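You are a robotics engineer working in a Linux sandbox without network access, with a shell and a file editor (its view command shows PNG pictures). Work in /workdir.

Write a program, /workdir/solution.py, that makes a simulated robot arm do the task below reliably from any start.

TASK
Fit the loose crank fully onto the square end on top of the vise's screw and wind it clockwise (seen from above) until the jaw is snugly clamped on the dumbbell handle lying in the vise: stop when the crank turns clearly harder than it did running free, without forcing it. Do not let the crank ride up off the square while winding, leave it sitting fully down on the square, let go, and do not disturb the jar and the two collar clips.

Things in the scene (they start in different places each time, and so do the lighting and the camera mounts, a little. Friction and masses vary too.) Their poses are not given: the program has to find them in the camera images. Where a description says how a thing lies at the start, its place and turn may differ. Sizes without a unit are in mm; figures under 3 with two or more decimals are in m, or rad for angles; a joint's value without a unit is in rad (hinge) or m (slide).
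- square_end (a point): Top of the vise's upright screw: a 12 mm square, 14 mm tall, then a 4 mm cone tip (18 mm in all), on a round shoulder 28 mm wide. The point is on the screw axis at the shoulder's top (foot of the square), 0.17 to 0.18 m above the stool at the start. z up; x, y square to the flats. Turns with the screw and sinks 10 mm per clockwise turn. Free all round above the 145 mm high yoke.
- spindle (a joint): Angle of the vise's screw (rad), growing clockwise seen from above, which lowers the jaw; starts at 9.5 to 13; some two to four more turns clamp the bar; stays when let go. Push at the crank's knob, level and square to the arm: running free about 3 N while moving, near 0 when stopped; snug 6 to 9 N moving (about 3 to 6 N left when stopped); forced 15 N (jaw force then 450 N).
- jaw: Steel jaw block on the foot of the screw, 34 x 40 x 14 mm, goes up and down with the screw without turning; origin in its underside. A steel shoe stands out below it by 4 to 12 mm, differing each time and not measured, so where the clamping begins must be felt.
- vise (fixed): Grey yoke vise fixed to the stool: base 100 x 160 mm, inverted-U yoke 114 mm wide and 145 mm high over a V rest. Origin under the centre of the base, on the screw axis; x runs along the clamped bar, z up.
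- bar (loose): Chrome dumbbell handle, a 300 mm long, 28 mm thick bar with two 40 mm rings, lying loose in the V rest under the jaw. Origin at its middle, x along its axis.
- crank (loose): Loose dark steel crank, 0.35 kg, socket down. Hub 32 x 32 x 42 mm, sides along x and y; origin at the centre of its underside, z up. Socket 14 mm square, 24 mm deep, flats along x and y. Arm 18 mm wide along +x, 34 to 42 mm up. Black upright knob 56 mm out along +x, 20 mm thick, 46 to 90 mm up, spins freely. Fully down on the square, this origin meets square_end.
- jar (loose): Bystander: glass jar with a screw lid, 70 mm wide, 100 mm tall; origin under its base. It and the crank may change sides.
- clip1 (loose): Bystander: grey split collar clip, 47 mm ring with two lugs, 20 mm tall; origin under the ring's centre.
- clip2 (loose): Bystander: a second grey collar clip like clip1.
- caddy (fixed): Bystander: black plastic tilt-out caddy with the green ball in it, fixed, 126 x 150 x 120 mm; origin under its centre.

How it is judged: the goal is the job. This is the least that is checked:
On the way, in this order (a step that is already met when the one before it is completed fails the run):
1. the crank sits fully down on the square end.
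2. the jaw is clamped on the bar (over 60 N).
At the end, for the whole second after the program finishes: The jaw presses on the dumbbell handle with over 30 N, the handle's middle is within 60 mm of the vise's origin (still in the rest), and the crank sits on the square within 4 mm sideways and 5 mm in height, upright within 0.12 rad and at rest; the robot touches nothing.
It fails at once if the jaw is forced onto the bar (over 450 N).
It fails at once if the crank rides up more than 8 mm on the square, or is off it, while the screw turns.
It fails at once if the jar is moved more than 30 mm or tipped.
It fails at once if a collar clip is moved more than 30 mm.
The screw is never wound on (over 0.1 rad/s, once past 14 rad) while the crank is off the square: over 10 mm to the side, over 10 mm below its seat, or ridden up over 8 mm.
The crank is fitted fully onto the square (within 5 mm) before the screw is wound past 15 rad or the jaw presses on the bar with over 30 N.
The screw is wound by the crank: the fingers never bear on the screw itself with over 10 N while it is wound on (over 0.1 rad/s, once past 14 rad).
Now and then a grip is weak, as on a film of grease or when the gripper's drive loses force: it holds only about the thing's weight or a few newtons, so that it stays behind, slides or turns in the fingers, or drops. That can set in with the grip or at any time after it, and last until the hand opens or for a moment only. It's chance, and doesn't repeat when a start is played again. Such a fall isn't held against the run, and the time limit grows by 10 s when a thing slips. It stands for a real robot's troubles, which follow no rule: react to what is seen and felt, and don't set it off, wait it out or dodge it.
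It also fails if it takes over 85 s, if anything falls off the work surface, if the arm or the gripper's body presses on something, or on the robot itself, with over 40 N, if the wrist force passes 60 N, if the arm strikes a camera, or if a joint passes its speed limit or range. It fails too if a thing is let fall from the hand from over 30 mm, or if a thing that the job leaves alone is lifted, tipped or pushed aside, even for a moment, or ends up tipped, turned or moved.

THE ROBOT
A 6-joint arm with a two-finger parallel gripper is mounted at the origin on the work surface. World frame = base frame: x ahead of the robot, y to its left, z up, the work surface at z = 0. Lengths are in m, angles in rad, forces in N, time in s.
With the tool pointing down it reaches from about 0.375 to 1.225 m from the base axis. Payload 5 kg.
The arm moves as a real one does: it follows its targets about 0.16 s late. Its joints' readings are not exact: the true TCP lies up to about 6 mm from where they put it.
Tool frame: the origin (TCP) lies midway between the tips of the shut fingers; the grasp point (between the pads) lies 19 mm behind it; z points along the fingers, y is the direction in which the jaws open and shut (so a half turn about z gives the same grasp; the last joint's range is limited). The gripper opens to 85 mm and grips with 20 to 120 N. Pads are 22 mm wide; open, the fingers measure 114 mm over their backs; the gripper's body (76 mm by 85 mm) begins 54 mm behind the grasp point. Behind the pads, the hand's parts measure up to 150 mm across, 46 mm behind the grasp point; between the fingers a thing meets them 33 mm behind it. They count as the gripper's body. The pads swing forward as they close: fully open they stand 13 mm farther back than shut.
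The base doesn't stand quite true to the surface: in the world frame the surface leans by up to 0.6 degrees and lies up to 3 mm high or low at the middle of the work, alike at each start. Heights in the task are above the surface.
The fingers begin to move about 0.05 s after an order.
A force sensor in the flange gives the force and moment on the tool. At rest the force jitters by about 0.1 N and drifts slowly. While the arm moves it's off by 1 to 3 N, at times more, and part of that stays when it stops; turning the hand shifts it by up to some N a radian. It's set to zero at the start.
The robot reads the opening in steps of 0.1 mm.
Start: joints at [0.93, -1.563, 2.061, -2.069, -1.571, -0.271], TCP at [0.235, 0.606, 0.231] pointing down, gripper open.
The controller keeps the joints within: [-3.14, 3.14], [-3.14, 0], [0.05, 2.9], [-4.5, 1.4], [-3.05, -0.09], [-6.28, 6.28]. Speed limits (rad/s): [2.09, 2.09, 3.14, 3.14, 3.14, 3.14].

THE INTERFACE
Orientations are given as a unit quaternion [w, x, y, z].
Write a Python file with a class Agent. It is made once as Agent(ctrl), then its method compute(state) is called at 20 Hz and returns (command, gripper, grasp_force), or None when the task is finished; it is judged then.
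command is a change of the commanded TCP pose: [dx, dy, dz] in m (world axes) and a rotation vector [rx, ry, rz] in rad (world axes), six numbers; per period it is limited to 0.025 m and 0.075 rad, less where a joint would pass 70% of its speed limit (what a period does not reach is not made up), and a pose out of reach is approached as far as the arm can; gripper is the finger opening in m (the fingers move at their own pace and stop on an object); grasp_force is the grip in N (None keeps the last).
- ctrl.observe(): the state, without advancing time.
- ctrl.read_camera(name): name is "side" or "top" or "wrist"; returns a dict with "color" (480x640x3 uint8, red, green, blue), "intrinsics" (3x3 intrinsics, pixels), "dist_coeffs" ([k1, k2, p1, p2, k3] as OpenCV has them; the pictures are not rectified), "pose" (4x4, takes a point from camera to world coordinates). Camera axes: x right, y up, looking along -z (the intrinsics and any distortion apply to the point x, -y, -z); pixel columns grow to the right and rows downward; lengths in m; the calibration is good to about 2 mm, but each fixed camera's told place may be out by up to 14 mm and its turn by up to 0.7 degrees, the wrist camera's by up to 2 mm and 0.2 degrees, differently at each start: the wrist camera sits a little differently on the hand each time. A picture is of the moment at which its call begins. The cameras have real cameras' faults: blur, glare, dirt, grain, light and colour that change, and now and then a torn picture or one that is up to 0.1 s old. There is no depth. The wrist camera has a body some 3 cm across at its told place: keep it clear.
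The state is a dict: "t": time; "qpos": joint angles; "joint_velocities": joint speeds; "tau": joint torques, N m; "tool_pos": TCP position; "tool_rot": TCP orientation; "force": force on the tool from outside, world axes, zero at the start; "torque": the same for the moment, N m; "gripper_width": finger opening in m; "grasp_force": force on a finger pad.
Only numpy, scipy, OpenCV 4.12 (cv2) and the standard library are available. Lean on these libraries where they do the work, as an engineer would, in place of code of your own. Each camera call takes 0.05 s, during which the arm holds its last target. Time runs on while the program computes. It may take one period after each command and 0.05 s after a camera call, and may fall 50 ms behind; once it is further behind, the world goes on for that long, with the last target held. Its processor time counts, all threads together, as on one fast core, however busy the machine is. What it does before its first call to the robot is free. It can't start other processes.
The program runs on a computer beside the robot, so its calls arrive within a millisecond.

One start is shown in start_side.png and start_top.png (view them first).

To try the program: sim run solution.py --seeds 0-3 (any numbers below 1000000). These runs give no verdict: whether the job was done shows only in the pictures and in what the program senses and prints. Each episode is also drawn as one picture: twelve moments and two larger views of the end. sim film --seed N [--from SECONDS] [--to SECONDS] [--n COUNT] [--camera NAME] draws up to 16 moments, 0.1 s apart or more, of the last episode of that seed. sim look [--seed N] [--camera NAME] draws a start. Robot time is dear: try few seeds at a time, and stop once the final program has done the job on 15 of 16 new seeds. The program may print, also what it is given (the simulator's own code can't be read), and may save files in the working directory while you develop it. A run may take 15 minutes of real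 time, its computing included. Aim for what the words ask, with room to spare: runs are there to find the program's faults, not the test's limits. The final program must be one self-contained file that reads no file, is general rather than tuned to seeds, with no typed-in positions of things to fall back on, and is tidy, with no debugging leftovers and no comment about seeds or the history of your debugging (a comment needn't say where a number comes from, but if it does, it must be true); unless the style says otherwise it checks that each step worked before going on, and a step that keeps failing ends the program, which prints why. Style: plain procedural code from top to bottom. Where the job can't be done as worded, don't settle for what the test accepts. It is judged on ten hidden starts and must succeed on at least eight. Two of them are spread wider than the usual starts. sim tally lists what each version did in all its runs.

View /workdir/start_side.png

View /workdir/start_top.png

```bash
cd /workdir; ls -la; sim --help; sim run --help; sim look --help; sim film --help; nproc; python3 -c "import numpy,scipy,cv2;print(numpy.__version__,scipy.__version__,cv2.__version__)"
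```

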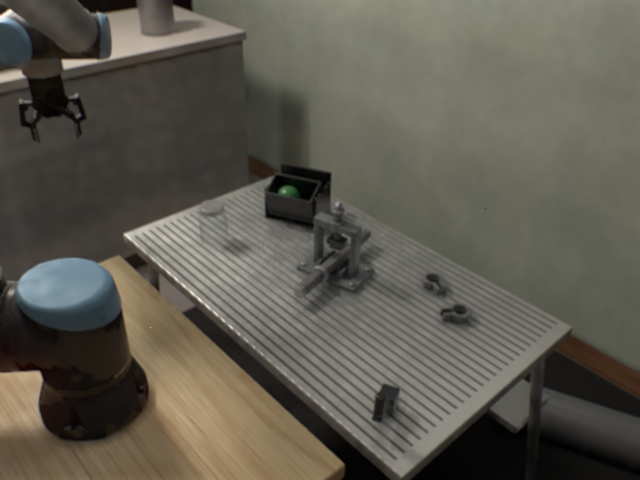

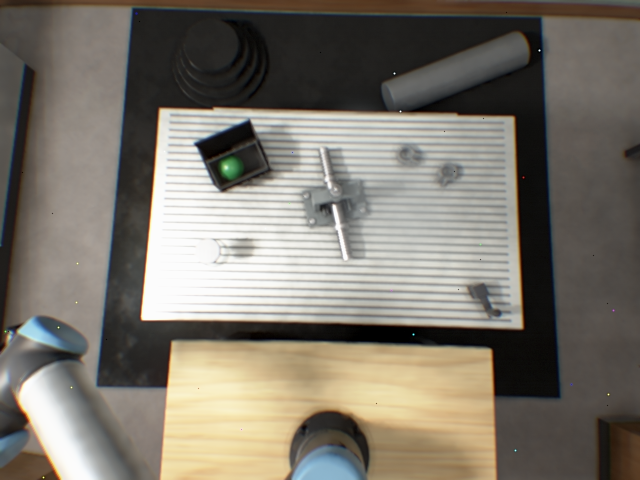

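```text
total 624
drwxr-xr-x  3 agent agent   4096 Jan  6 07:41 .
drwxr-xr-x 23 root  root    4096 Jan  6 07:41 ..
drwxr-xr-x  2 agent agent   4096 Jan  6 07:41 pics
-rw-r--r--  1 agent agent 333301 Jan  1  1970 start_side.png
-rw-r--r--  1 agent agent 289395 Jan  1  1970 start_top.png
usage: sim [-h] {run,look,film,tally} ...

positional arguments:
  {run,look,film,tally}

options:
  -h, --help            show this help message and exit
usage: sim run [-h] [--seeds SEEDS] [--film] program

positional arguments:
  program

options:
  -h, --help     show this help message and exit
  --seeds SEEDS
  --film
usage: sim look [-h] [--seed SEED] [--camera CAMERA]

options:
  -h, --help       show this help message and exit
  --seed SEED
  --camera CAMERA
usage: sim film [-h] [--seed SEED] [--from START] [--to STOP] [--n N]
                [--camera CAMERA]

options:
  -h, --help       show this help message and exit
  --seed SEED
  --from START
  --to STOP
  --n N
  --camera CAMERA
4
2.3.5 1.16.1 4.12.0
```

```bash
cd /workdir; for s in 0 1 2 3 4 5 6 7; do sim look --seed $s --camera top; done; sim look --seed 0 --camera wrist;  sim look --seed 0; ls pics; sim tally
```

```text
picture: /workdir/pics/look_1.png
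picture: /workdir/pics/look_2.png
picture: /workdir/pics/look_3.png
picture: /workdir/pics/look_4.png
picture: /workdir/pics/look_5.png
picture: /workdir/pics/look_6.png
picture: /workdir/pics/look_7.png
picture: /workdir/pics/look_8.png
picture: /workdir/pics/look_9.png
picture: /workdir/pics/look_10.png
look_1.png
look_10.png
look_2.png
look_3.png
look_4.png
look_5.png
look_6.png
look_7.png
look_8.png
look_9.png
no runs yet
```

```bash
cd /workdir; python3 -c "
import cv2,numpy as np
im=[cv2.imread(f'pics/look_{i}.png') for i in range(1,11)]
print([i.shape for i in im])
cv2.imwrite('m.png',np.vstack([np.hstack(im[0:3]),np.hstack(im[3:6]),np.hstack(im[6:9])]))"
```

View /workdir/m.png

```text
[(480, 640, 3), (480, 640, 3), (480, 640, 3), (480, 640, 3), (480, 640, 3), (480, 640, 3), (480, 640, 3), (480, 640, 3), (480, 640, 3), (480, 640, 3)]
```

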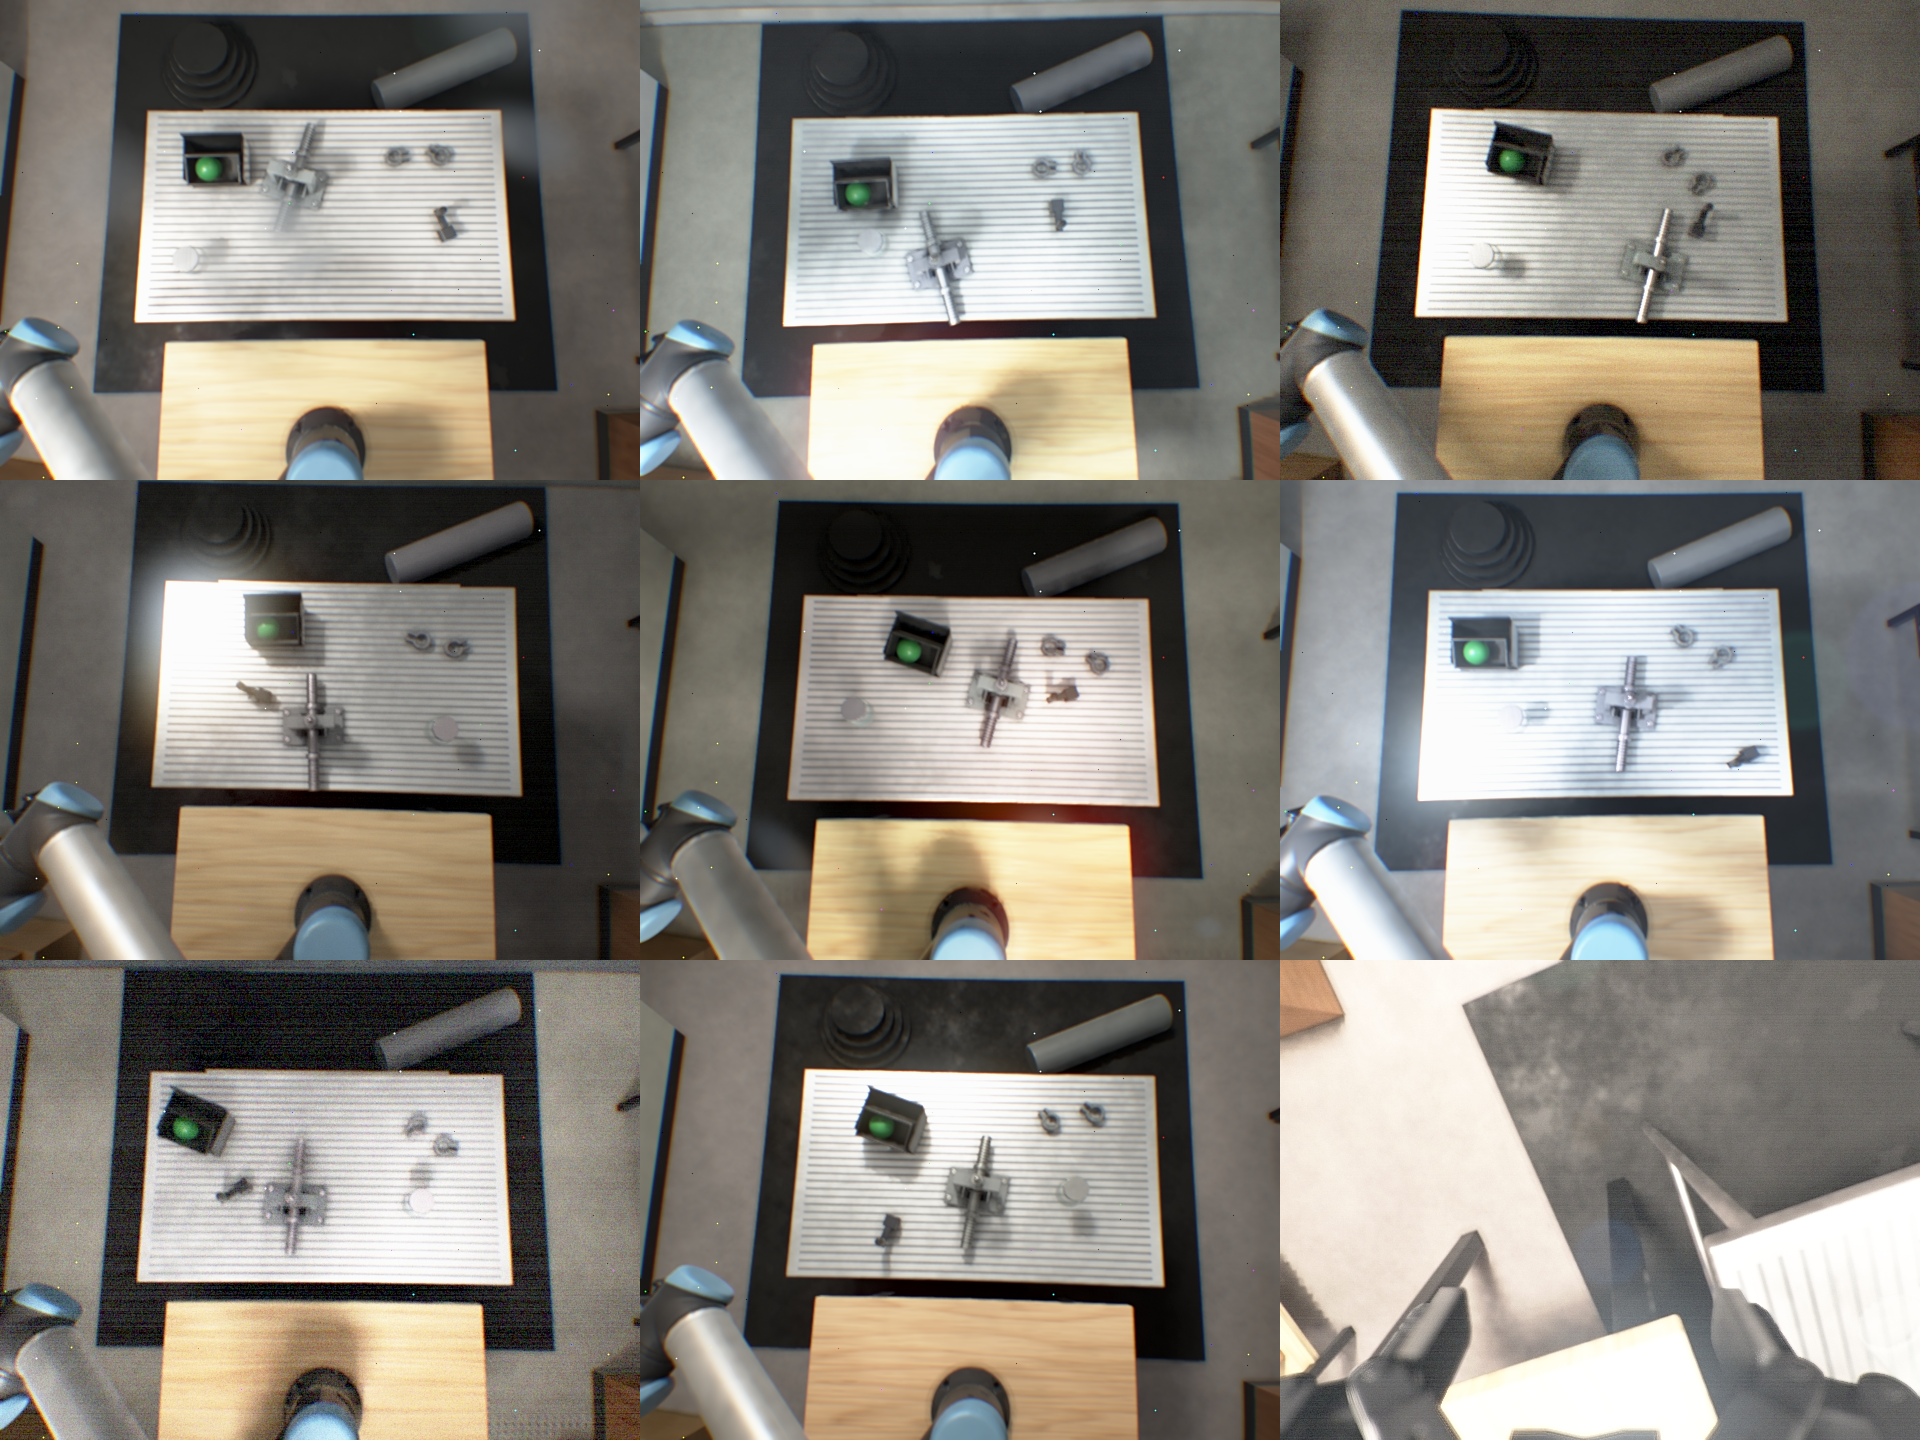

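```bash
cd /workdir; mkdir -p d; cat > probe.py <<'E'
import numpy as np, pickle, time,os
np.set_printoptions(precision=4,suppress=True)
class Agent:
    def __init__(s,c): s.c=c
    def compute(s,st):
        print(st)
        o={}
        for n in ['top','side','wrist']:
            f=s.c.read_camera(n); o[n]=f
            print(n,f['intrinsics'],f['dist_coeffs'],f['pose'],sep='\n')
        o['st']=st
        pickle.dump(o,open('d/start_%d.pkl'%len(os.listdir('d')),'wb'))
        return None
E
sim run probe.py --seeds 0; ls d pics
```

```text
seed 0: ran (1.45 s)
  peaks (forces smoothed over 0.04 s; joint_speed as a share of its limit): {'wrist_N': 0.03, 'joint_speed': 0.0}
  printed:
    {'t': 0.0, 'qpos': array([ 0.93  , -1.5633,  2.0612, -2.0688, -1.5708, -0.271 ]), 'joint_velocities': array([ 0.0004, -0.0004, -0.0006, -0.0007, -0.0005,  0.0003]), 'tau': array([  0.1731, -42.2166, -41.2711,  -4.1039,  -0.0071,   0.005 ]), 'tool_pos': array([0.2349, 0.6061, 0.2313]), 'tool_rot': array([-0.    ,  0.8251,  0.5651,  0.    ]), 'force': array([0., 0., 0.]), 'torque': array([-0.0001, -0.0012,  0.0007]), 'grasp_force': 0.0, 'gripper_width': 0.08540999999999999}
    top
    [[477.    0.  327. ]
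     [  0.  477.  213.9]
     [  0.    0.    1. ]]
    [ 0.16 -0.22  0.    0.    0.  ]
    [[-0.013   0.9859 -0.1669  0.3687]
     [-0.9999 -0.0131  0.0003 -0.0051]
     [-0.0019  0.1669  0.986   1.2615]
     [ 0.      0.      0.      1.    ]]
    side
    [[608.8267   0.     312.3933]
     [  0.     608.3067 233.6867]
     [  0.       0.       1.    ]]
    [0. 0. 0. 0. 0.]
    [[ 0.7429  0.3532 -0.5687 -0.213 ]
     [-0.6695  0.3941 -0.6297 -0.8513]
     [ 0.0017  0.8485  0.5292  0.8377]
     [ 0.      0.      0.      1.    ]]
    wrist
    [[430.88   0.   320.5 ]
     [  0.   430.48 241.64]
     [  0.     0.     1.  ]]
    [-0.0533  0.0614 -0.0001  0.0003 -0.0201]
    [[ 0.9324  0.3427  0.1148  0.2667]
     [-0.3614  0.8835  0.2979  0.6826]
     [ 0.0007 -0.3193  0.9477  0.3733]
     [ 0.      0.      0.      1.    ]]
1 run
d:
start_0.pkl

pics:
look_1.png
look_10.png
look_2.png
look_3.png
look_4.png
look_5.png
look_6.png
look_7.png
look_8.png
look_9.png
```

```bash
cd /workdir; cat > px.py <<'E'
import pickle,numpy as np,cv2
o=pickle.load(open('d/start_0.pkl','rb'));f=o['top']
def w(u,v,z):
    p=cv2.undistortPoints(np.array([[[u,v]]],float),f['intrinsics'],f['dist_coeffs'])[0,0]
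    d=f['pose'][:3,:3]@[p[0],-p[1],-1];c=f['pose'][:3,3];return c+d*(z-c[2])/d[2]
for a in [(297,170,.17),(445,228,.04),(148,111,0),(500,110,0),(514,320,0),(135,321,0)]:print(w(*a))
cv2.imwrite('m.png',cv2.resize(f['color'][90:340,120:540,::-1],None,fx=3,fy=3,interpolation=cv2.INTER_CUBIC))
E
python3 px.py
```

View /workdir/m.png

```text
[0.65917423 0.06384261 0.17      ]
[ 0.5348344  -0.30705287  0.04      ]
[0.87309036 0.47858031 0.        ]
[ 0.86296142 -0.48033134  0.        ]
[ 0.30396271 -0.47454846  0.        ]
[0.31401585 0.48366559 0.        ]
```

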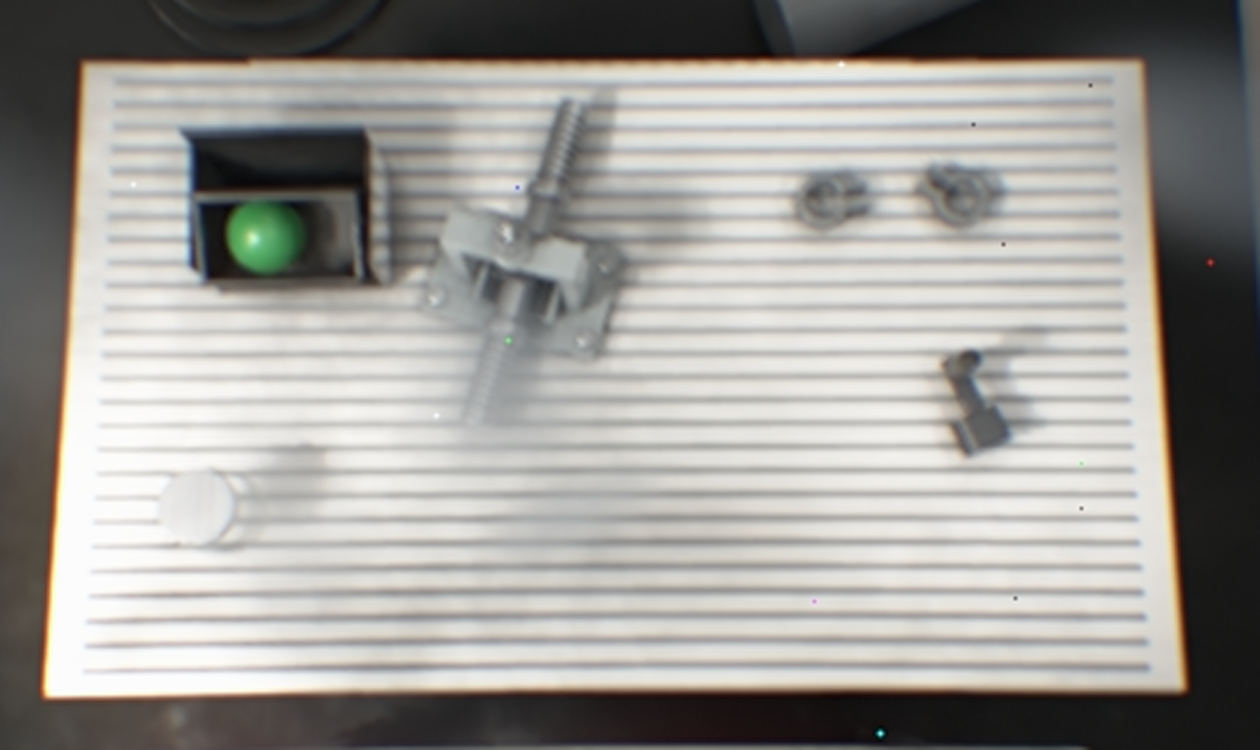

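```bash
cd /workdir; cat > ex1.py <<'E'
import numpy as np, pickle
from scipy.spatial.transform import Rotation as Rot
LOG=[];FR=[]
class Agent:
    def __init__(s,c): s.c=c; s.g=None
    def compute(s,st):
        s.st=st
        if s.g is None:
            s.p=st['tool_pos'].copy(); s.y=st['qpos'][0]-st['qpos'][5]; s.tag='';s.w=.085; s.g=s.job()
        LOG.append(dict(st,tag=s.tag,p=s.p.copy(),y=s.y))
        r=next(s.g,None)
        if r is None: pickle.dump((LOG,FR),open('d/ex1.pkl','wb'))
        return r
    def step(s,p,y):
        c=np.r_[p-s.p,0,0,y-s.y]; s.p=np.array(p);s.y=y
        return c,s.w,None
    def move(s,p,y,v=.35,w=1.1,wait=8):
        p=np.array(p,float);p0=s.p.copy();y0=s.y
        n=int(max(np.linalg.norm(p-p0)/v*1.3,abs(y-y0)/w*1.3,.5)*20)
        t=np.linspace(0,1,n);vv=np.minimum(1,np.minimum(t,1-t)/.2+.05);u=np.cumsum(vv)/vv.sum()
        for k in u: yield s.step(p0+(p-p0)*k,y0+(y-y0)*k)
        for k in range(wait): yield s.step(p,y)
    def snap(s):
        f=s.c.read_camera('wrist');f['st']=s.c.observe();FR.append(f)
    def job(s):
        V=np.array([.659,.064]);C=np.array([.525,-.31])
        def at(c,z,y,b): return [c[0]-b*np.cos(y),c[1]-b*np.sin(y),z],y
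        for a in [at(V,.35,0,0),at(V,.25,0,0),at(V,.215,0,.03),at(V,.215,1.5,.03),at(V,.215,1.5,.08),at(V,.3,1.5,0)]:
            yield from s.move(*a);s.snap()
        for a in [at(C,.25,0,0),at(C,.13,0,.02),at(C,.13,1.2,.02)]:
            yield from s.move(*a);s.snap()
        yield from s.move([.55,-.2,.25],3.5)
        s.tag='spin'
        yield from s.move(s.p,-3.5,w=1.4,wait=20)
        s.tag='circ';c=s.p-[.056,0,0];a=0
        for k in range(130):
            a-=.1*min(1,k/10,(130-k)/10)
            yield s.step(c+.056*np.array([np.cos(a),np.sin(a),0]),s.y)
        yield from s.move(s.p,s.y)
E
sim run ex1.py --seeds 0; cat > plot.py <<'E'
import numpy as np,cv2
def plot(t,series,fn='m.png',W=1500,H=190):
    ims=[]
    for name,Y in series:
        Y=np.array(Y,float).reshape(len(t),-1);im=np.full((H,W,3),255,np.uint8)
        lo,hi=np.nanmin(Y),np.nanmax(Y);hi+=1e-9
        X=(np.array(t)-t[0])/(t[-1]-t[0])*(W-80)+70
        for v in np.linspace(lo,hi,5):
            y=int(H-10-(v-lo)/(hi-lo)*(H-25));cv2.line(im,(70,y),(W,y),(220,)*3);cv2.putText(im,'%.4g'%v,(0,y+4),0,.4,(0,0,0))
        for v in np.arange(np.ceil(t[0]),t[-1],max(1,int((t[-1]-t[0])/20))):
            x=int((v-t[0])/(t[-1]-t[0])*(W-80)+70);cv2.line(im,(x,0),(x,H),(235,)*3);cv2.putText(im,'%d'%v,(x,H-1),0,.35,(0,0,0))
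        for j in range(Y.shape[1]):
            cv2.polylines(im,[np.c_[X,H-10-(Y[:,j]-lo)/(hi-lo)*(H-25)].astype(np.int32)],False,[(0,0,220),(0,150,0),(220,0,0),(0,0,0),(200,0,200),(0,180,200)][j],1,cv2.LINE_AA)
        cv2.putText(im,name,(80,12),0,.5,(0,0,0));ims.append(im)
    cv2.imwrite(fn,np.vstack(ims))
def grid(ims,n=3,fn='m.png'):
    ims=list(ims)
    while len(ims)%n: ims.append(ims[0]*0)
    cv2.imwrite(fn,np.vstack([np.hstack(ims[i:i+n]) for i in range(0,len(ims),n)]))
E
python3 -c "
from plot import *;import pickle
L,F=pickle.load(open('d/ex1.pkl','rb'))
grid([f['color'][...,::-1] for f in F])
g=lambda k:np.array([l[k] for l in L])
plot(g('t'),[('F',g('force')),('T',g('torque')),('Tz',g('torque')[:,2]),('tau6',g('tau')[:,5]),('q',g('qpos')),('err',g('tool_pos')-g('p'))],'p.png')
"
```

View /workdir/m.png

View /workdir/p.png

```text
seed 0: ran (33.3 s)
  peaks (forces smoothed over 0.04 s; joint_speed as a share of its limit): {'wrist_N': 2.68, 'joint_speed': 0.42}
seed 0 drawn, picture: /workdir/pics/film_2_0.png
1 run
```

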